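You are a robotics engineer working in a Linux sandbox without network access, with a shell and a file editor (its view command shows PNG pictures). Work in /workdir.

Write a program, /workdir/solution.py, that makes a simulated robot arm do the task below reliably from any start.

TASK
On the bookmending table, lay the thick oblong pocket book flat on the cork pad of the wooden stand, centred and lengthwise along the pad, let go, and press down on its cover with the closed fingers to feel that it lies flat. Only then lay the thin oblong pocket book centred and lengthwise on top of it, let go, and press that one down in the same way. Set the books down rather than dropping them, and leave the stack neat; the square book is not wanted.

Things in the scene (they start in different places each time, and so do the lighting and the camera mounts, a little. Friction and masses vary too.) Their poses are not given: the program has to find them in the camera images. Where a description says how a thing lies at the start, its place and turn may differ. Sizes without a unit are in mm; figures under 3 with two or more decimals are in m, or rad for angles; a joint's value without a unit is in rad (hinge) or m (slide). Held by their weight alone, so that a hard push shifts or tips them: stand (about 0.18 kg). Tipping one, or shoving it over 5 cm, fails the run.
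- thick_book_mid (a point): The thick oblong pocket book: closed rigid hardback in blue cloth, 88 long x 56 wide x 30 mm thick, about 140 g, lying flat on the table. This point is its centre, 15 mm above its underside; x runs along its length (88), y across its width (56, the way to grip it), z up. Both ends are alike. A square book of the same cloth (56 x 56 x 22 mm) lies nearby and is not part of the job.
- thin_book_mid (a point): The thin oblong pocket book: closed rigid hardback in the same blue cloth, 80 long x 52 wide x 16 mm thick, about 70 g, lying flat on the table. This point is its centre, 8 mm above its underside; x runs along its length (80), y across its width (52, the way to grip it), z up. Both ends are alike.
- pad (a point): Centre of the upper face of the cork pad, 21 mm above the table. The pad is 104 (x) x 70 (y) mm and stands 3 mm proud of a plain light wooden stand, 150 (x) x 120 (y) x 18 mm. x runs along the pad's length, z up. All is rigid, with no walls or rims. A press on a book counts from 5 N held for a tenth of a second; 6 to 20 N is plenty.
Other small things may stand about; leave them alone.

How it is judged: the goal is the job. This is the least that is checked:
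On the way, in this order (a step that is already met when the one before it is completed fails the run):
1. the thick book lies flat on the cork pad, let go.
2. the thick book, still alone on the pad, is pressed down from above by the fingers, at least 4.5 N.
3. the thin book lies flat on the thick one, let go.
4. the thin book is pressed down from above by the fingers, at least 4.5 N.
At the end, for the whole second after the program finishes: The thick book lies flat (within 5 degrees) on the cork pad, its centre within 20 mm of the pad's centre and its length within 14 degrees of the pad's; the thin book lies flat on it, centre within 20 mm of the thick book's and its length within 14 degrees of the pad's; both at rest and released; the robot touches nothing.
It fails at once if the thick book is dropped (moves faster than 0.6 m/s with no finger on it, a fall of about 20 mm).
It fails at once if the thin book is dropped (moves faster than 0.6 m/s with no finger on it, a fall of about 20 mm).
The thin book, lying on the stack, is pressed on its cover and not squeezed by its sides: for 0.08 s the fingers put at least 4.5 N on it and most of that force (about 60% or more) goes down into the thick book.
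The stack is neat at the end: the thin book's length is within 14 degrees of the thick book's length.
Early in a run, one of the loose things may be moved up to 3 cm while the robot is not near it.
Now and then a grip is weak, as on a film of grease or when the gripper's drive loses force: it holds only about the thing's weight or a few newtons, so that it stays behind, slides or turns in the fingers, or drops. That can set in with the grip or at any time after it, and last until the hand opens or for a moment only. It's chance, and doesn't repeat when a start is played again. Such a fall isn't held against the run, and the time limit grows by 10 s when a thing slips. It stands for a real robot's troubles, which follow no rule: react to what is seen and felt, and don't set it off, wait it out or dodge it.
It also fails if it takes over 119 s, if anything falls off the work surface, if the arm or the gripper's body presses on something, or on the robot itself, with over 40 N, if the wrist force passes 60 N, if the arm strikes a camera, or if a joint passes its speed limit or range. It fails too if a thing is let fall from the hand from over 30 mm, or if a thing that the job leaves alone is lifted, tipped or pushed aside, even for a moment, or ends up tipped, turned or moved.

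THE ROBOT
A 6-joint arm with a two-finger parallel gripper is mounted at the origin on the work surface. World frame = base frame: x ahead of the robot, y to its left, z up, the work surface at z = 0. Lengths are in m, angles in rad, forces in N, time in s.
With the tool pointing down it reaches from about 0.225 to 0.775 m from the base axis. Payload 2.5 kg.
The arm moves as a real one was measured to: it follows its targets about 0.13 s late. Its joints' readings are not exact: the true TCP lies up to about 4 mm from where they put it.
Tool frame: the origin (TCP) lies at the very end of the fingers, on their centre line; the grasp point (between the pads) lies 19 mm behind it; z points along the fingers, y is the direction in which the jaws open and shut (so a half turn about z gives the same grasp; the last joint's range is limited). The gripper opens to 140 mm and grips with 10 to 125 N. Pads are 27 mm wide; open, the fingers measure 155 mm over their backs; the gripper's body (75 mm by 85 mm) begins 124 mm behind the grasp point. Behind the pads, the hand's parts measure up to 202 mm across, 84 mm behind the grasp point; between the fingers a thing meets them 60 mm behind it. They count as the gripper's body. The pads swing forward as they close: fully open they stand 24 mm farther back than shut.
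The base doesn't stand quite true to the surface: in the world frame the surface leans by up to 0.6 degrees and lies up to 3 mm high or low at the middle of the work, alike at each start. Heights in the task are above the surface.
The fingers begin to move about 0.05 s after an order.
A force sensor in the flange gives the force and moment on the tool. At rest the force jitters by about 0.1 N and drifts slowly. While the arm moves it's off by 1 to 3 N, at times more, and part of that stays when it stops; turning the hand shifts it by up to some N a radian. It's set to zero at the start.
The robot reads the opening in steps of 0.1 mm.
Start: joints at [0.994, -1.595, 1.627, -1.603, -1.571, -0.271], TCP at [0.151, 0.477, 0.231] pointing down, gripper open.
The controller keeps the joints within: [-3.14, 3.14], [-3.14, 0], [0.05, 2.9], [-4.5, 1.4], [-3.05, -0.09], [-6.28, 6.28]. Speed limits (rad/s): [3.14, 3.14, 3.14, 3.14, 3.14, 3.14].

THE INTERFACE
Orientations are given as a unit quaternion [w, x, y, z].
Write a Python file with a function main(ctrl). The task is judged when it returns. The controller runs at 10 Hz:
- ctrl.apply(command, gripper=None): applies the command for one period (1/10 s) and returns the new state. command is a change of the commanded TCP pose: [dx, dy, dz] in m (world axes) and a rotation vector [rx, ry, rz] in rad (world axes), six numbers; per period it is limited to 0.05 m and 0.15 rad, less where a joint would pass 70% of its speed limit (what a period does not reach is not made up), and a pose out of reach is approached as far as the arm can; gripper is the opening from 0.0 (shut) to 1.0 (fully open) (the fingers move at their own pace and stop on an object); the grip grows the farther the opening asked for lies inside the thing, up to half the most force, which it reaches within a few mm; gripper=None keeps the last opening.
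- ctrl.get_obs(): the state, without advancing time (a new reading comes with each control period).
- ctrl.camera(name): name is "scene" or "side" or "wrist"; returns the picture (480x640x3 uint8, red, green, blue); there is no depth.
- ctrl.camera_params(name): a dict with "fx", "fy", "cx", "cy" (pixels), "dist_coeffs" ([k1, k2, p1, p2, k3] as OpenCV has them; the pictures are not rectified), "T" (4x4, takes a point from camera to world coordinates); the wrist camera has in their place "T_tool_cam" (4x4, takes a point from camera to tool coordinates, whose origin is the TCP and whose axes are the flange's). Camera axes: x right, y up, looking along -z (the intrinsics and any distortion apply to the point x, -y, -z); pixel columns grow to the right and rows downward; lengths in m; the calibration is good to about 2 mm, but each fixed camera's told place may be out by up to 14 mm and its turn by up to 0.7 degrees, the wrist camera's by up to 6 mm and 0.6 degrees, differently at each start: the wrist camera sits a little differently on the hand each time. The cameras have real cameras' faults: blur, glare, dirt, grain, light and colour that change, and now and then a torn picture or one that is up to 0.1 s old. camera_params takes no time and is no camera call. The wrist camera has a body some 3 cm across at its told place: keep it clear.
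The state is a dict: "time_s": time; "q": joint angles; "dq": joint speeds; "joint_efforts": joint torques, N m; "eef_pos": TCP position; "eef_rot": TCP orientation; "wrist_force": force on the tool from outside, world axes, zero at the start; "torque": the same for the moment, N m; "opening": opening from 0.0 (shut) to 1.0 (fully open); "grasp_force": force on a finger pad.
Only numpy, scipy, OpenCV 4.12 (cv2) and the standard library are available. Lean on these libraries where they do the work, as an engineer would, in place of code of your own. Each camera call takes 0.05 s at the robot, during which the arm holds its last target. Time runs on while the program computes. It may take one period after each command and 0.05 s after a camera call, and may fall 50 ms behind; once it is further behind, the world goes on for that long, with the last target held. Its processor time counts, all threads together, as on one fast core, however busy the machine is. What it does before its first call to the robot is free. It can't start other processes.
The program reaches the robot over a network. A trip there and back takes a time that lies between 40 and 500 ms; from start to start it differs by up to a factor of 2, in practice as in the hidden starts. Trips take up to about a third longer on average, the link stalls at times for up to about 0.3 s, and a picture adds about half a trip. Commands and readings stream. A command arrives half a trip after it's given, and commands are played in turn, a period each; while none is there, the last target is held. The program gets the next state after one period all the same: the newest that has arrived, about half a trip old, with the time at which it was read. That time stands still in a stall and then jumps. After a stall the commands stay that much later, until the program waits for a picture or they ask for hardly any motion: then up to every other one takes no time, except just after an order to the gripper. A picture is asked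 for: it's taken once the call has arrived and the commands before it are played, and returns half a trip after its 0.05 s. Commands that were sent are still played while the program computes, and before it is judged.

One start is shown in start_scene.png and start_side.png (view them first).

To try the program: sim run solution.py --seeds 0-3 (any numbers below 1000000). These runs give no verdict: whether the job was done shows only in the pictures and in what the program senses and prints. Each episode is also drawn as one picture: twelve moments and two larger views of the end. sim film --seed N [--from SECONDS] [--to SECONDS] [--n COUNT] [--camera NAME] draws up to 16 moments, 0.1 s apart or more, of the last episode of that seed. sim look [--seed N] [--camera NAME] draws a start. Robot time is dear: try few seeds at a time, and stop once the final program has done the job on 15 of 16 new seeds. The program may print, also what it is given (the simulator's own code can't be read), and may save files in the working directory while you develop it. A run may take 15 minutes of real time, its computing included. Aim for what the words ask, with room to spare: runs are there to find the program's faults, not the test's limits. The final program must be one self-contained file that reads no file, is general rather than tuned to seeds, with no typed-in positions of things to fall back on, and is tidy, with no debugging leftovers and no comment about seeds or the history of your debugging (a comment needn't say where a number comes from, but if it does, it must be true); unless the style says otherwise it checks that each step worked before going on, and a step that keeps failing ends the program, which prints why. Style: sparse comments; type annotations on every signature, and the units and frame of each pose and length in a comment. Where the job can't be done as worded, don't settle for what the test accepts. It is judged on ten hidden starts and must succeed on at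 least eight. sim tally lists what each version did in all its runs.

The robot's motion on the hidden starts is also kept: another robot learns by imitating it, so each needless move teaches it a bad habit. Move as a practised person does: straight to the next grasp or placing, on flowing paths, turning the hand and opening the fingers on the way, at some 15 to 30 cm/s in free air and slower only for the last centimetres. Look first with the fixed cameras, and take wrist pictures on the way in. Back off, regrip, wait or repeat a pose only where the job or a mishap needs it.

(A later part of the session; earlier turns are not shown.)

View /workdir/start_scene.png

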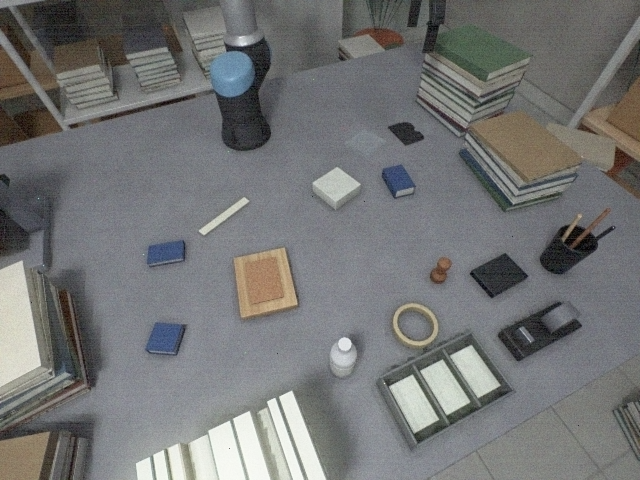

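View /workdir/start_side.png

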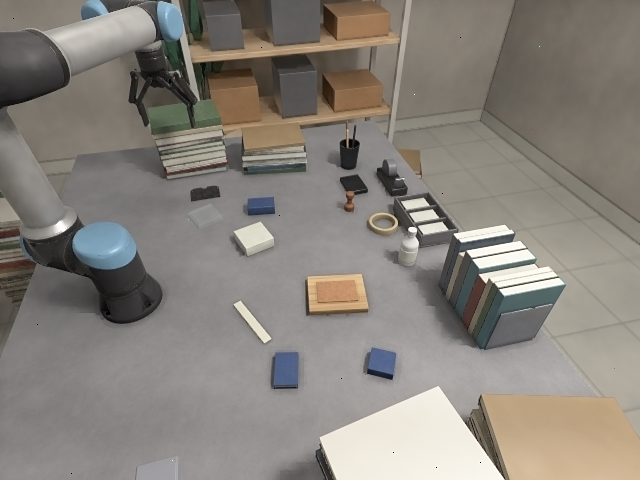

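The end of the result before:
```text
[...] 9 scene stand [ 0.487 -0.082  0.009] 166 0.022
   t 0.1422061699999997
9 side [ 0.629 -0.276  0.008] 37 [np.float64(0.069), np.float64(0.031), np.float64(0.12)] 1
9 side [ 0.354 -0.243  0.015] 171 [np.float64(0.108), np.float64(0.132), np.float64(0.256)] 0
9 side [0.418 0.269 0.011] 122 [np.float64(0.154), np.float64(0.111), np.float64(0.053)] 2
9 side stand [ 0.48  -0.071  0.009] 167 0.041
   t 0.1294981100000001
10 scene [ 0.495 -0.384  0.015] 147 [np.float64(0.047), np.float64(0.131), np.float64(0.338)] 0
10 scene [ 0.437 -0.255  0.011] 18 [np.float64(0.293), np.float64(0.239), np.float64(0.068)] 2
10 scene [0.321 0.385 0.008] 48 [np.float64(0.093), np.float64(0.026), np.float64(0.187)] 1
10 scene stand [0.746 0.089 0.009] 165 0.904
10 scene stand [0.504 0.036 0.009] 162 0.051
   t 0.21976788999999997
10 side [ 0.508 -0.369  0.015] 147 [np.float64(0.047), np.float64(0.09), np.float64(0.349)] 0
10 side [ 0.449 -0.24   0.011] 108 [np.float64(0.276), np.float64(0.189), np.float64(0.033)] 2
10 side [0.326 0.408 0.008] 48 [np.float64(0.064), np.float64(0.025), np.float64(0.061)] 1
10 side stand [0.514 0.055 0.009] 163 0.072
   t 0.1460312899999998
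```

```bash
cd /workdir; cat > exp_body.py <<'E'

import pickle,time
def pose_of(o):
    T=np.eye(4); T[:3,:3]=Rotation.from_quat(o['eef_rot'],scalar_first=True).as_matrix(); T[:3,3]=o['eef_pos']; return T
def wrap(a): return (a+np.pi/2)%np.pi-np.pi/2
def main(ctrl):
    o=ctrl.get_obs(); R=pose_of(o)
    cmd=np.array([*o['eef_pos'],np.arctan2(R[1,0],R[0,0])]); log=[]; pics=[]
    def step(d,g=None,tag=''):
        o=ctrl.apply([d[0],d[1],d[2],0,0,d[3]],g); cmd[:]+=d; log.append((tag,cmd.copy(),o)); return o
    def move(t,g=None,v=0.22,tag='move'):
        d=np.array(t)-cmd; n=int(max(np.linalg.norm(d[:3])/v*10,abs(d[3])/.06,5)); s=np.linspace(0,1,n+1); s=s*s*(3-2*s)
        for k in np.diff(s): step(d*k,g,tag)
    def wait(n,g=None,tag='wait'):
        for _ in range(n): o=step(np.zeros(4),g,tag)
        return o
    def pic(n,tag):
        im=ctrl.camera(n); p=ctrl.camera_params(n); o=ctrl.get_obs(); log.append(('pic',cmd.copy(),o))
        T=p['T'] if n!='wrist' else pose_of(o)@p['T_tool_cam']
        pics.append((tag,n,im,p,T,o)); return View(im,p,T)
    def touch(tag,lim=10,dz=0.0005):
        f0=wait(6)['wrist_force'][2]
        for i in range(70):
            o=step(np.array([0,0,-dz,0]),None,tag)
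            if o['wrist_force'][2]-f0>lim*.4: break
        wait(8,None,tag)
    v=pic('scene','start')
    B=blobs(v,v.blue,THIN,0)
    F=[[fit_box(v,Box(s,np.array([*b.pos[:2],s[2]/2]),b.rot)) for s in (THICK,THIN,SQUARE)] for b in B]
    p=min(permutations(range(len(B)),3),key=lambda p:sum(np.log(F[b][i].misfit) for i,b in enumerate(p)))
    stand=min((fit_box(v,b) for b in blobs(v,v.wood,STAND,0)),key=lambda b:b.misfit)
    base=PAD_TOP
    for i in (0,1):
        b=F[p[i]][i]; y=cmd[3]+wrap(b.yaw-cmd[3])
        move([*cmd[:2],max(cmd[2],.12),cmd[3]])
        move([*b.pos[:2],.11,y],0.62); pic('wrist','hover0');wait(2); w=pic('wrist','hover')
        b2=fit_box(w,fit_box(w,b,margin=20)); print(b,b2)
        y=cmd[3]+wrap(b2.yaw-cmd[3])
        move([*b2.pos[:2],.05,y]); move([*b2.pos[:2],.012,y])
        if i==1:
            move([*b2.pos[:2],.004,y])
        wait(12,0.3,'close'); move([*cmd[:2],.10,y],tag='lift')
        y=cmd[3]+wrap(stand.yaw-cmd[3])
        move([*stand.pos[:2],base+.055,y]);wait(2); pic('wrist','carry'); pic('scene','carry'); pic('side','carry')
        move([*cmd[:2],base+(.018,.011)[i],y]); touch('place')
        wait(8,0.6,'open'); base+=b.size[2]
        move([*cmd[:2],base+.015,y]); pic('wrist','placed'); wait(14,0.0,'shut'); pic('wrist','shut')
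        move([*cmd[:2],base+.008,y]); touch('press')
        move([*cmd[:2],.13,y])
    for xy in ((.40,-.02),) : pass
    pickle.dump((log,pics),open(f'data/e{time.time_ns()}.pkl','wb'))
E
cat vis.py exp_body.py > exp.py; sim run exp.py --seeds 2-2; ls pics
cat > dev3.py <<'E'
import pickle,glob,sys,numpy as np,cv2
np.set_printoptions(precision=2,suppress=True,linewidth=200)
log,pics=pickle.load(open(sorted(glob.glob('data/e*.pkl'))[-1],'rb'))
for i,(t,c,o) in enumerate(log):
    if t!='move' or i%4==0: print(i,t,round(o['time_s'],2),'%.1f'%(c[2]*1e3),o['eef_pos']*1e3,o['wrist_force'],'%.1f %.1f'%(o['opening']*140,o['grasp_force']))
im=[p[2][...,::-1] for p in pics if p[0] not in('start','hover0')]
cv2.imwrite('pics/o.png',np.vstack([np.hstack(im[i:i+3]) for i in range(0,12,3)]))
E
python3 dev3.py > log.txt; head -230 log.txt
```

View /workdir/pics/o.png

```text
seed 2: ran (45.36 s, 0.17 s of it while the program computed)
  peaks (forces smoothed over 0.04 s; joint_speed as a share of its limit): {'wrist_N': 30.05, 'joint_speed': 0.52}
  printed:
    Box(size=array([0.088, 0.056, 0.03 ]), pos=array([ 0.47921201, -0.29838485,  0.015     ]), rot=Rotation.from_matrix(array([[-0.94862293, -0.31640881,  0.        ],
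                                [ 0.31640881, -0.94862293,  0.        ],
                                [ 0.        ,  0.        ,  1.        ]])), misfit=np.float64(0.04306941254167838)) Box(size=array([0.088, 0.056, 0.03 ]), pos=array([ 0.49023248, -0.30945176,  0.015     ]), rot=Rotation.from_matrix(array([[-0.9505274 , -0.31064073,  0.        ],
                                [ 0.31064073, -0.9505274 ,  0.        ],
                                [ 0.        ,  0.        ,  1.        ]])), misfit=np.float64(0.018665903598941446))
    Box(size=array([0.08 , 0.052, 0.016]), pos=array([ 0.65389174, -0.26891815,  0.008     ]), rot=Rotation.from_matrix(array([[-0.55728946, -0.83031828,  0.        ],
                                [ 0.83031828, -0.55728946,  0.        ],
                                [ 0.        ,  0.        ,  1.        ]])), misfit=np.float64(0.02565197303515766)) Box(size=array([0.08 , 0.052, 0.016]), pos=array([ 0.66452478, -0.28423954,  0.008     ]), rot=Rotation.from_matrix(array([[-0.55812414, -0.82975746,  0.        ],
                                [ 0.82975746, -0.55812414,  0.        ],
                                [ 0.        ,  0.        ,  1.        ]])), misfit=np.float64(0.01579445788697368))
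seed 2 drawn, picture: /workdir/pics/film_13_2.png
1 run
all_scene.png
all_side.png
all_wrist.png
film_13_2.png
o.png
0 pic 0.33 231.2 [150.5  476.84 231.21] [ 0.13 -0.12 -0.09] 140.0 0.0
4 move 0.88 231.2 [150.51 476.83 231.19] [ 0.13 -0.04  0.04] 140.0 0.0
8 move 1.23 229.0 [150.55 476.81 231.2 ] [-0.08  0.03  0.03] 140.0 0.0
12 move 1.66 220.3 [154.47 467.57 229.73] [-1.02 -0.09 -0.39] 86.8 0.0
16 move 2.05 206.6 [174.72 420.36 222.47] [-0.01 -0.74  0.14] 86.8 0.0
20 move 2.49 189.4 [214.4  327.84 208.2 ] [-0.81  0.75 -0.12] 86.8 0.0
24 move 2.89 170.6 [260.57 219.98 191.24] [-1.84  1.92 -0.86] 86.8 0.0
28 move 3.26 151.7 [306.28 112.53 174.24] [-1.28  0.14 -1.22] 86.8 0.0
32 move 3.67 134.6 [359.29 -12.71 154.82] [-0.79 -1.03  0.8 ] 86.8 0.0
36 move 4.09 120.8 [ 408.13 -129.14  136.83] [ 1.    0.3  -0.73] 86.8 0.0
40 move 4.42 112.1 [ 440.72 -206.74  124.57] [-2.01  1.55 -0.51] 86.8 0.0
44 pic 5.3 110.0 [ 479.08 -298.09  110.01] [-1.1   2.06 -0.09] 86.8 0.0
45 wait 5.43 110.0 [ 479.22 -298.32  110.04] [-1.34  2.24  0.66] 86.8 0.0
46 wait 5.54 110.0 [ 479.28 -298.39  110.09] [-1.6   2.05  0.46] 86.8 0.0
47 pic 6.03 110.0 [ 479.24 -298.33  110.  ] [-1.33  2.05  0.63] 86.8 0.0
48 move 6.08 103.8 [ 479.23 -298.35  110.  ] [-1.44  1.83  0.39] 86.8 0.0
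52 move 6.53 50.0 [ 480.76 -299.85  103.16] [1.23 1.16 1.77] 86.8 0.0
56 move 6.91 16.0 [ 488.91 -308.14   56.39] [-1.5   1.7  -0.09] 86.8 0.0
58 close 7.12 12.0 [ 490.29 -309.49   42.39] [0.4  2.02 1.32] 86.8 0.0
59 close 7.23 12.0 [ 490.35 -309.57   31.04] [-1.13  0.97  0.66] 86.8 0.0
60 close 7.32 12.0 [ 490.29 -309.46   22.73] [-2.06  1.1  -0.42] 86.8 0.0
61 close 7.38 12.0 [ 490.18 -309.37   18.17] [-0.69  2.24  0.38] 86.8 0.0
62 close 7.51 12.0 [ 490.15 -309.33   12.94] [-0.68  1.44 -0.79] 64.4 0.0
63 close 7.6 12.0 [ 490.59 -309.75   12.97] [-3.34  3.62 13.97] 52.7 61.4
64 close 7.72 12.0 [ 490.61 -309.77   12.96] [-3.86  3.98 13.79] 52.7 60.9
65 close 7.83 12.0 [ 490.66 -309.72   12.96] [-4.1   4.2  13.78] 52.7 60.9
66 close 7.92 12.0 [ 490.64 -309.82   12.99] [-4.21  4.01 13.95] 52.7 60.9
67 close 8.03 12.0 [ 490.62 -309.79   12.94] [-4.04  4.09 14.07] 52.7 60.9
68 close 8.12 12.0 [ 490.64 -309.79   12.97] [-3.87  4.2  13.98] 52.7 60.9
69 close 8.23 12.0 [ 490.62 -309.78   12.95] [-4.08  4.15 14.  ] 52.7 60.9
70 lift 8.32 21.2 [ 490.62 -309.81   12.99] [-4.    4.18 13.87] 52.7 60.9
71 lift 8.43 43.0 [ 490.62 -309.79   12.96] [-4.15  4.08 14.  ] 52.7 60.9
72 lift 8.53 69.0 [ 490.61 -309.75   12.93] [-3.85  4.12 13.7 ] 52.7 60.9
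73 lift 8.61 90.8 [ 490.59 -309.72   13.  ] [-2.54  2.73  9.67] 52.6 61.2
74 lift 8.68 100.0 [ 490.09 -309.27   14.4 ] [-0.44  1.82 -3.05] 52.4 62.4
76 move 8.93 98.5 [ 490.3  -309.51   53.81] [-0.83  1.96 -2.86] 52.4 62.4
80 move 9.28 89.4 [ 492.97 -303.5    98.59] [-0.49 -0.25 -2.21] 52.4 62.4
84 move 9.62 79.2 [ 521.23 -238.85   93.65] [-1.78 -0.28 -2.2 ] 52.4 62.4
88 wait 10.07 76.0 [ 577.62 -108.1    82.03] [-0.58  0.67  0.14] 52.4 62.4
89 wait 10.23 76.0 [594.34 -68.85  78.6 ] [-1.4   0.58 -1.53] 52.4 62.4
90 pic 10.8 76.0 [606.98 -38.64  75.85] [-0.49  1.   -1.55] 52.4 62.4
91 pic 11.28 76.0 [606.99 -38.61  75.83] [-0.53  0.98 -1.59] 52.4 62.4
92 pic 11.65 76.0 [607.02 -38.63  75.87] [-0.56  0.68 -1.6 ] 52.4 62.4
96 move 12.08 42.8 [607.02 -38.67  75.77] [-0.33  0.88 -1.48] 52.4 62.4
98 wait 12.29 39.0 [607.22 -38.64  66.85] [ 0.05  0.91 -0.66] 52.4 62.4
99 wait 12.38 39.0 [607.17 -38.68  58.2 ] [-1.26  1.63 -0.82] 52.4 62.4
100 wait 12.52 39.0 [606.93 -38.63  45.91] [ 0.53  0.18 -2.69] 52.4 62.4
101 wait 12.62 39.0 [606.89 -38.57  40.57] [-1.34  0.78 -1.44] 52.4 62.4
102 wait 12.72 39.0 [606.9  -38.62  39.17] [-0.21  0.73 -0.81] 52.4 62.4
103 wait 12.82 39.0 [606.95 -38.62  38.91] [-0.94  1.19 -0.9 ] 52.4 62.4
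104 place 12.91 38.5 [607.02 -38.6   38.93] [-0.81  1.14 -0.96] 52.4 62.4
105 place 13.02 38.0 [607.02 -38.6   38.87] [-0.95  0.92 -0.9 ] 52.4 62.4
106 place 13.12 37.5 [607.   -38.65  38.86] [-0.97  1.16 -1.03] 52.4 62.4
107 place 13.21 37.0 [607.03 -38.64  38.86] [-0.92  1.06 -1.  ] 52.4 62.4
108 place 13.32 36.5 [607.02 -38.63  38.46] [-0.76  1.24 -0.91] 52.4 62.4
109 place 13.42 36.0 [607.01 -38.62  38.06] [-1.06  0.67 -0.99] 52.4 62.4
110 place 13.51 35.5 [606.99 -38.62  37.57] [-1.14  1.28 -0.81] 52.4 62.4
111 place 13.62 35.0 [607.02 -38.62  37.03] [-0.61  1.27 -1.05] 52.4 62.4
112 place 13.71 34.5 [607.01 -38.64  36.62] [-0.58  1.32 -1.53] 52.4 62.4
113 place 13.81 34.0 [606.99 -38.61  36.12] [-0.14  1.46 -1.49] 52.4 62.4
114 place 13.89 33.5 [606.96 -38.61  35.66] [-0.09  1.32 -1.51] 52.4 62.4
115 place 14.01 33.0 [607.   -38.61  35.12] [-0.57  1.17 -2.04] 52.4 62.4
116 place 14.11 32.5 [607.02 -38.62  34.63] [ 0.16  1.57 -1.69] 52.4 62.4
117 place 14.22 32.0 [607.01 -38.66  34.06] [-0.08  1.65 -1.65] 52.4 62.4
118 place 14.32 31.5 [607.   -38.63  33.52] [ 0.02  2.21 -1.8 ] 52.4 62.4
119 place 14.38 31.0 [607.04 -38.62  33.35] [-1.36  1.79  2.29] 52.4 62.7
120 place 14.45 30.5 [607.16 -38.67  33.28] [-2.36  2.07  5.71] 52.4 63.0
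121 place 14.62 30.5 [607.56 -38.75  33.11] [-4.06  2.85 14.74] 52.4 63.7
122 place 14.72 30.5 [607.77 -38.81  33.03] [-4.6   2.82 18.74] 52.4 64.1
123 place 14.79 30.5 [607.94 -38.82  32.93] [-6.29  2.84 22.56] 52.4 64.4
124 place 14.9 30.5 [608.17 -38.87  32.84] [-7.11  3.21 27.83] 52.4 64.8
125 place 15.01 30.5 [608.31 -38.93  32.84] [-7.49  3.47 29.1 ] 52.4 64.9
126 place 15.12 30.5 [608.35 -38.94  32.84] [-7.81  3.59 29.21] 52.4 64.9
127 place 15.18 30.5 [608.36 -38.93  32.85] [-7.65  3.61 29.15] 52.4 64.9
128 place 15.25 30.5 [608.38 -38.97  32.87] [-7.66  3.51 29.09] 52.4 64.9
129 open 15.39 30.5 [608.36 -38.92  32.85] [-7.76  3.57 29.28] 52.4 64.9
130 open 15.46 30.5 [608.36 -38.94  32.86] [-7.71  3.66 29.15] 52.4 64.9
131 open 15.62 30.5 [608.4  -38.92  32.87] [-7.77  3.61 29.39] 52.4 64.9
132 open 15.72 30.5 [608.08 -38.86  32.24] [-0.71  1.62 -0.21] 58.5 0.0
133 open 15.76 30.5 [607.46 -38.73  31.34] [-1.01  2.65 -0.09] 66.6 0.0
134 open 15.93 30.5 [607.16 -38.66  30.57] [-0.94  2.36  0.4 ] 84.0 0.0
135 open 16.02 30.5 [607.17 -38.68  30.56] [-0.95  2.2   0.66] 84.0 0.0
136 open 16.07 30.5 [607.11 -38.68  30.52] [-1.07  2.53  0.48] 84.0 0.0
140 move 16.52 62.3 [607.09 -38.62  30.63] [-0.94  2.18 -0.06] 84.0 0.0
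142 pic 17.16 66.0 [607.21 -38.69  65.7 ] [-1.22  1.58 -0.52] 84.0 0.0
143 shut 17.26 66.0 [607.17 -38.69  66.  ] [-0.88  1.65 -0.84] 84.0 0.0
144 shut 17.33 66.0 [607.14 -38.68  66.03] [-1.02  1.8  -1.01] 84.0 0.0
145 shut 17.46 66.0 [607.13 -38.66  66.04] [-0.82  1.59 -1.04] 84.0 0.0
146 shut 17.56 66.0 [607.12 -38.64  66.03] [-0.79  1.61 -0.97] 65.8 0.0
147 shut 17.66 66.0 [607.12 -38.68  66.03] [-0.82  1.54 -1.18] 40.8 0.0
148 shut 17.74 66.0 [607.11 -38.66  66.02] [-0.73  1.41 -0.92] 20.0 0.0
149 shut 17.86 66.0 [607.14 -38.69  66.06] [-0.88  1.55 -1.  ] 0.1 0.0
150 shut 17.96 66.0 [607.12 -38.67  66.02] [-0.9  1.5 -1.1] 0.0 0.0
151 shut 18.05 66.0 [607.15 -38.65  66.06] [-0.79  1.63 -0.94] 0.0 0.0
152 shut 18.16 66.0 [607.13 -38.67  66.03] [-0.6   1.56 -0.89] 0.0 0.0
153 shut 18.24 66.0 [607.13 -38.66  66.05] [-0.66  1.78 -0.86] 0.0 0.0
154 shut 18.32 66.0 [607.14 -38.69  66.05] [-0.84  1.62 -0.79] 0.0 0.0
155 shut 18.47 66.0 [607.12 -38.67  66.01] [-0.89  1.66 -0.52] 0.0 0.0
156 shut 18.53 66.0 [607.11 -38.66  66.02] [-0.81  1.55 -1.01] 0.0 0.0
157 pic 18.97 66.0 [607.11 -38.65  66.02] [-0.71  1.84 -0.91] 0.0 0.0
160 move 19.3 61.5 [607.13 -38.67  66.04] [-0.7   1.71 -0.87] 0.0 0.0
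163 wait 19.65 59.0 [607.15 -38.66  64.17] [-0.85  1.69 -0.21] 0.0 0.0
164 wait 19.77 59.0 [607.16 -38.68  61.94] [0.17 1.29 0.25] 0.0 0.0
165 wait 19.85 59.0 [607.1  -38.65  60.58] [-1.02  1.08 -0.21] 0.0 0.0
166 wait 19.92 59.0 [607.07 -38.68  59.75] [-0.68  1.9  -0.52] 0.0 0.0
167 wait 20.02 59.0 [607.1  -38.61  59.2 ] [-0.4   1.77 -0.39] 0.0 0.0
168 wait 20.15 59.0 [607.08 -38.69  58.97] [-0.46  1.67 -0.71] 0.0 0.0
169 press 20.27 58.5 [607.1  -38.64  59.02] [-0.66  1.76 -0.76] 0.0 0.0
170 press 20.37 58.0 [607.15 -38.69  59.01] [-0.79  1.71 -0.63] 0.0 0.0
171 press 20.47 57.5 [607.11 -38.63  59.03] [-0.63  1.82 -0.81] 0.0 0.0
172 press 20.52 57.0 [607.1  -38.66  59.02] [-0.62  1.75 -0.78] 0.0 0.0
173 press 20.61 56.5 [607.14 -38.62  58.96] [-0.52  1.92 -0.43] 0.0 0.0
174 press 20.7 56.0 [607.14 -38.64  58.62] [-0.35  1.94 -0.51] 0.0 0.0
175 press 20.83 55.5 [607.15 -38.67  58.02] [-0.91  1.44 -0.28] 0.0 0.0
176 press 20.96 55.0 [607.12 -38.61  57.37] [-0.45  1.45  0.02] 0.0 0.0
177 press 21.07 54.5 [607.12 -38.68  56.85] [-0.62  2.56 -0.03] 0.0 0.0
178 press 21.16 54.0 [607.14 -38.66  56.41] [-0.71  2.03 -0.25] 0.0 0.0
179 press 21.23 53.5 [607.14 -38.64  55.99] [-1.16  2.29  0.07] 0.0 0.0
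180 press 21.34 53.0 [607.13 -38.66  55.48] [-0.68  1.94  0.07] 0.0 0.0
181 press 21.43 52.5 [607.16 -38.69  55.09] [-0.37  2.05 -0.05] 0.0 0.0
182 press 21.55 52.0 [607.14 -38.64  54.44] [-0.36  1.72  0.16] 0.0 0.0
183 press 21.68 51.5 [607.19 -38.7   53.93] [-2.55  1.83  5.89] 0.0 2.7
184 press 21.73 51.5 [607.26 -38.69  53.86] [-3.03  2.03  8.49] 0.0 3.9
185 press 21.86 51.5 [607.52 -38.82  53.74] [-3.98  1.68 13.95] 0.0 6.8
186 press 21.97 51.5 [607.74 -38.87  53.58] [-5.35  1.51 19.04] 0.0 9.3
187 press 22.06 51.5 [607.91 -38.9   53.51] [-5.58  1.66 22.38] 0.0 11.3
188 press 22.17 51.5 [608.06 -38.9   53.48] [-6.23  2.03 23.93] 0.0 11.9
189 press 22.25 51.5 [608.07 -38.94  53.45] [-6.14  2.22 24.13] 0.0 11.9
190 press 22.35 51.5 [608.07 -38.96  53.46] [-6.19  2.25 24.1 ] 0.0 11.9
191 press 22.47 51.5 [608.11 -38.96  53.48] [-6.04  2.27 23.95] 0.0 11.9
192 move 22.57 59.7 [608.08 -38.97  53.49] [-6.2   2.22 24.07] 0.0 11.9
196 move 22.97 130.0 [606.93 -38.65  56.42] [-1.77  1.49 -2.74] 0.0 0.0
200 move 23.32 130.0 [607.66 -38.81 118.57] [-0.52  1.87  0.17] 0.0 0.0
204 move 23.77 126.3 [607.08 -38.65 129.98] [-0.98  1.43 -0.08] 0.0 0.0
208 move 24.14 116.0 [612.5 -63.8 127.9] [0.93 3.96 1.19] 70.2 0.0
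212 move 24.56 110.0 [ 636.17 -178.43  118.09] [ 0.74 -1.36  0.81] 86.8 0.0
213 pic 25.06 110.0 [ 653.56 -267.7   110.02] [-0.37  1.15 -0.99] 86.8 0.0
214 wait 25.19 110.0 [ 653.87 -268.76  109.99] [ 0.37  1.5  -0.75] 86.8 0.0
215 wait 25.28 110.0 [ 653.91 -268.85  110.02] [ 0.11  1.45 -0.68] 86.8 0.0
216 pic 25.77 110.0 [ 653.92 -268.89  110.01] [ 0.12  1.53 -0.82] 86.8 0.0
220 move 26.17 56.2 [ 654.3  -269.3   108.88] [-0.09  0.67  0.4 ] 86.8 0.0
224 move 26.57 25.4 [ 662.85 -281.95   58.79] [ 0.12 -0.04 -1.54] 86.8 0.0
228 move 26.98 9.2 [ 664.71 -284.36   37.01] [-1.15  1.11 -0.68] 86.8 0.0
232 close 27.38 4.0 [ 664.48 -284.25   11.43] [-1.15  1.22 -0.29] 86.8 0.0
233 close 27.43 4.0 [ 664.55 -284.26   10.41] [-0.84  0.04  0.88] 86.8 0.0
234 close 27.56 4.0 [ 664.57 -284.24    7.66] [-0.11 -0.08  0.07] 86.8 0.0
235 close 27.68 4.0 [ 664.51 -284.24    5.43] [0.7  0.77 0.5 ] 86.8 0.0
236 close 27.78 4.0 [ 664.5  -284.28    4.36] [0.45 0.96 0.51] 72.7 0.0
237 close 27.85 4.0 [ 664.5  -284.24    4.12] [-0.61  1.12  2.76] 56.1 1.5
238 close 27.91 4.0 [ 664.83 -284.39    4.65] [-0.08  0.96  1.38] 48.2 62.0
239 close 28.04 4.0 [ 664.82 -284.38    4.58] [-0.15  1.06  4.95] 48.1 61.5
240 close 28.15 4.0 [ 664.84 -284.4     4.59] [-0.21  1.24  4.89] 48.1 61.5
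241 close 28.25 4.0 [ 664.85 -284.37    4.63] [-0.16  0.93  4.86] 48.1 61.5
242 close 28.36 4.0 [ 664.87 -284.35    4.6 ] [-0.33  1.25  4.85] 48.1 61.5
243 close 28.48 4.0 [ 664.85 -284.33    4.59] [-0.06  1.14  4.98] 48.1 61.5
244 lift 28.58 14.0 [ 664.86 -284.37    4.58] [-0.1   1.07  5.  ] 48.1 61.5
245 lift 28.67 37.8 [ 664.84 -284.39    4.56] [-0.14  1.28  4.97] 48.1 61.5
246 lift 28.77 66.2 [ 664.86 -284.42    4.61] [-0.17  1.21  5.16] 48.1 61.5
247 lift 28.86 90.0 [ 664.64 -284.29    4.85] [ 0.73  1.17 -1.54] 48.1 62.0
248 lift 28.97 100.0 [ 664.15 -284.01   11.22] [-0.17  1.18 -4.19] 48.1 62.0
252 move 29.38 101.8 [ 664.88 -283.95   94.33] [1.09 0.01 1.39] 48.1 62.0
256 move 29.77 104.9 [ 650.34 -222.02  101.51] [-0.85  0.22 -1.48] 48.1 62.0
260 wait 30.17 106.0 [ 622.92 -103.8   104.48] [-2.17  2.84 -0.2 ] 48.1 62.0
261 wait 30.25 106.0 [617.55 -81.24 105.03] [-1.13  2.29 -0.85] 48.1 62.0
262 pic 31.02 106.0 [607.07 -38.67 105.94] [-0.48  0.68 -0.97] 48.1 62.0
263 pic 31.45 106.0 [607.05 -38.61 105.9 ] [-0.46  1.05 -1.08] 48.1 62.0
264 pic 31.96 106.0 [607.07 -38.64 105.92] [-0.3   1.12 -1.13] 48.1 62.0
268 move 32.37 66.6 [607.19 -38.7  104.88] [ 0.08  1.2  -0.05] 48.1 62.0
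270 wait 32.56 62.0 [607.34 -38.73  90.83] [-1.3   0.79 -0.11] 48.1 62.0
271 wait 32.66 62.0 [607.15 -38.66  79.45] [ 0.24  0.61 -1.01] 48.1 62.0
272 wait 32.77 62.0 [606.9  -38.61  69.61] [-0.58  1.22 -0.93] 48.1 62.0
273 wait 32.87 62.0 [607.03 -38.66  64.67] [-1.06  1.68 -0.69] 48.1 62.0
274 wait 32.97 62.0 [606.94 -38.6   62.46] [-1.03  1.72 -0.61] 48.1 62.0
275 wait 33.08 62.0 [607.03 -38.58  62.03] [-0.66  1.35  0.13] 48.1 62.0
276 place 33.13 61.5 [607.04 -38.64  61.97] [-0.92  1.36 -0.16] 48.1 62.0
277 place 33.26 61.0 [607.09 -38.61  62.  ] [-0.98  1.41  0.08] 48.1 62.0
278 place 33.33 60.5 [607.09 -38.67  61.97] [-0.97  1.34 -0.15] 48.1 62.0
279 place 33.46 60.0 [607.07 -38.63  61.92] [-1.    1.41  0.08] 48.1 62.0
280 place 33.57 59.5 [607.06 -38.64  61.64] [-1.42  1.59 -0.14] 48.1 62.0
281 place 33.64 59.0 [607.09 -38.67  61.32] [-1.01  1.7   0.22] 48.1 62.0
282 place 33.73 58.5 [607.09 -38.63  60.91] [-0.69  0.94  0.15] 48.1 62.0
283 place 33.84 58.0 [607.1  -38.64  60.34] [-0.96  1.16 -0.13] 48.1 62.0
284 place 33.96 57.5 [607.1  -38.64  59.76] [-0.48  0.45 -0.51] 48.1 62.0
285 place 34.05 57.0 [607.08 -38.62  59.28] [-0.08  1.14 -0.37] 48.1 62.0
286 place 34.11 56.5 [607.07 -38.61  59.01] [ 0.17  1.29 -0.34] 48.1 62.0
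287 place 34.27 56.0 [607.07 -38.68  58.18] [ 0.01  1.   -0.89] 48.1 62.0
288 place 34.36 55.5 [607.05 -38.64  57.72] [-0.61  1.27 -0.64] 48.1 62.0
289 place 34.47 55.0 [607.07 -38.67  57.21] [ 0.13  1.23 -0.92] 48.1 62.0
290 place 34.47 54.5 [607.07 -38.67  57.21] [ 0.13  1.23 -0.92] 48.1 62.0
291 place 34.67 54.0 [607.12 -38.63  56.23] [-0.76  1.53 -0.84] 48.1 62.0
292 place 34.77 53.5 [607.07 -38.65  55.72] [-0.76  1.52 -1.02] 48.1 62.0
293 place 34.85 53.0 [607.07 -38.64  55.37] [-0.96  1.12 -0.53] 48.1 62.0
294 place 34.97 52.5 [607.07 -38.67  54.8 ] [-1.12  1.24 -0.79] 48.1 62.0
295 place 35.05 52.0 [607.05 -38.65  54.37] [-1.03  0.97 -0.66] 48.1 62.0
296 place 35.16 51.5 [607.21 -38.69  54.14] [-2.9   1.39  5.51] 48.1 62.6
297 place 35.26 51.5 [607.39 -38.74  54.03] [-3.48  2.04 11.07] 48.1 63.0
298 place 35.36 51.5 [607.55 -38.77  53.95] [-5.4   2.54 16.09] 48.1 63.4
299 place 35.42 51.5 [607.65 -38.79  53.86] [-6.55  2.31 19.06] 48.1 63.6
300 place 35.57 51.5 [608.03 -38.94  53.69] [-6.84  2.61 24.82] 48.1 64.1
301 place 35.64 51.5 [608.13 -38.92  53.68] [-6.51  2.61 26.17] 48.1 64.2
302 place 35.75 51.5 [608.21 -38.95  53.72] [-6.47  2.71 26.42] 48.1 64.2
303 place 35.88 51.5 [608.21 -39.01  53.72] [-6.39  2.81 26.52] 48.1 64.2
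304 place 35.92 51.5 [608.23 -38.94  53.73] [-6.39  2.83 26.35] 48.1 64.2
305 open 36.07 51.5 [608.21 -38.97  53.71] [-6.71  2.69 26.61] 48.1 64.2
306 open 36.15 51.5 [608.18 -38.97  53.65] [-6.32  2.74 26.5 ] 48.1 64.2
307 open 36.24 51.5 [608.21 -38.97  53.7 ] [-6.36  2.73 26.38] 48.1 64.2
308 open 36.36 51.5 [608.2  -38.95  53.69] [-6.5   2.6  26.39] 48.1 64.2
309 open 36.43 51.5 [607.34 -38.72  52.16] [-1.4   0.99 -0.36] 64.2 0.0
310 open 36.57 51.5 [607.11 -38.68  51.55] [-0.72  1.05  0.73] 84.0 0.0
311 open 36.65 51.5 [607.14 -38.62  51.55] [-0.89  0.94  0.43] 84.0 0.0
312 open 36.77 51.5 [607.13 -38.69  51.54] [-0.71  1.12  0.41] 84.0 0.0
316 move 37.17 78.8 [607.11 -38.66  51.58] [-0.61  1.2   0.15] 84.0 0.0
318 pic 37.91 82.0 [607.14 -38.68  81.94] [-0.3   1.36  0.09] 84.0 0.0
319 shut 38.01 82.0 [607.13 -38.66  82.02] [-0.28  1.24  0.02] 84.0 0.0
320 shut 38.11 82.0 [607.1  -38.66  82.03] [-0.15  0.91 -0.26] 84.0 0.0
321 shut 38.2 82.0 [607.13 -38.68  82.04] [-0.21  1.17 -0.45] 84.0 0.0
322 shut 38.33 82.0 [607.11 -38.62  81.98] [-0.01  1.15 -0.53] 74.1 0.0
323 shut 38.4 82.0 [607.13 -38.64  82.07] [-0.09  1.21 -0.35] 55.4 0.0
324 shut 38.51 82.0 [607.15 -38.67  82.04] [-0.09  1.16 -0.43] 28.3 0.0
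325 shut 38.59 82.0 [607.13 -38.66  82.02] [-0.11  1.18 -0.15] 7.5 0.0
326 shut 38.7 82.0 [607.12 -38.66  82.02] [-0.43  1.28 -0.26] 0.0 0.0
327 shut 38.82 82.0 [607.11 -38.62  82.01] [-0.41  1.4  -0.15] 0.0 0.0
328 shut 38.9 82.0 [607.13 -38.65  82.03] [-0.34  1.42 -0.27] 0.0 0.0
329 shut 39.0 82.0 [607.11 -38.61  82.  ] [-0.31  1.3  -0.23] 0.0 0.0
330 shut 39.12 82.0 [607.16 -38.7   82.06] [-0.14  1.17 -0.17] 0.0 0.0
331 shut 39.22 82.0 [607.11 -38.68  82.  ] [-0.36  1.32 -0.26] 0.0 0.0
332 shut 39.31 82.0 [607.13 -38.68  82.06] [-0.27  1.39 -0.13] 0.0 0.0
333 pic 39.83 82.0 [607.12 -38.67  82.04] [-0.35  1.37 -0.45] 0.0 0.0
336 move 40.12 77.5 [607.14 -38.68  82.06] [-0.34  1.26 -0.36] 0.0 0.0
339 wait 40.38 75.0 [607.17 -38.62  80.06] [ 0.04  1.65 -0.65] 0.0 0.0
```

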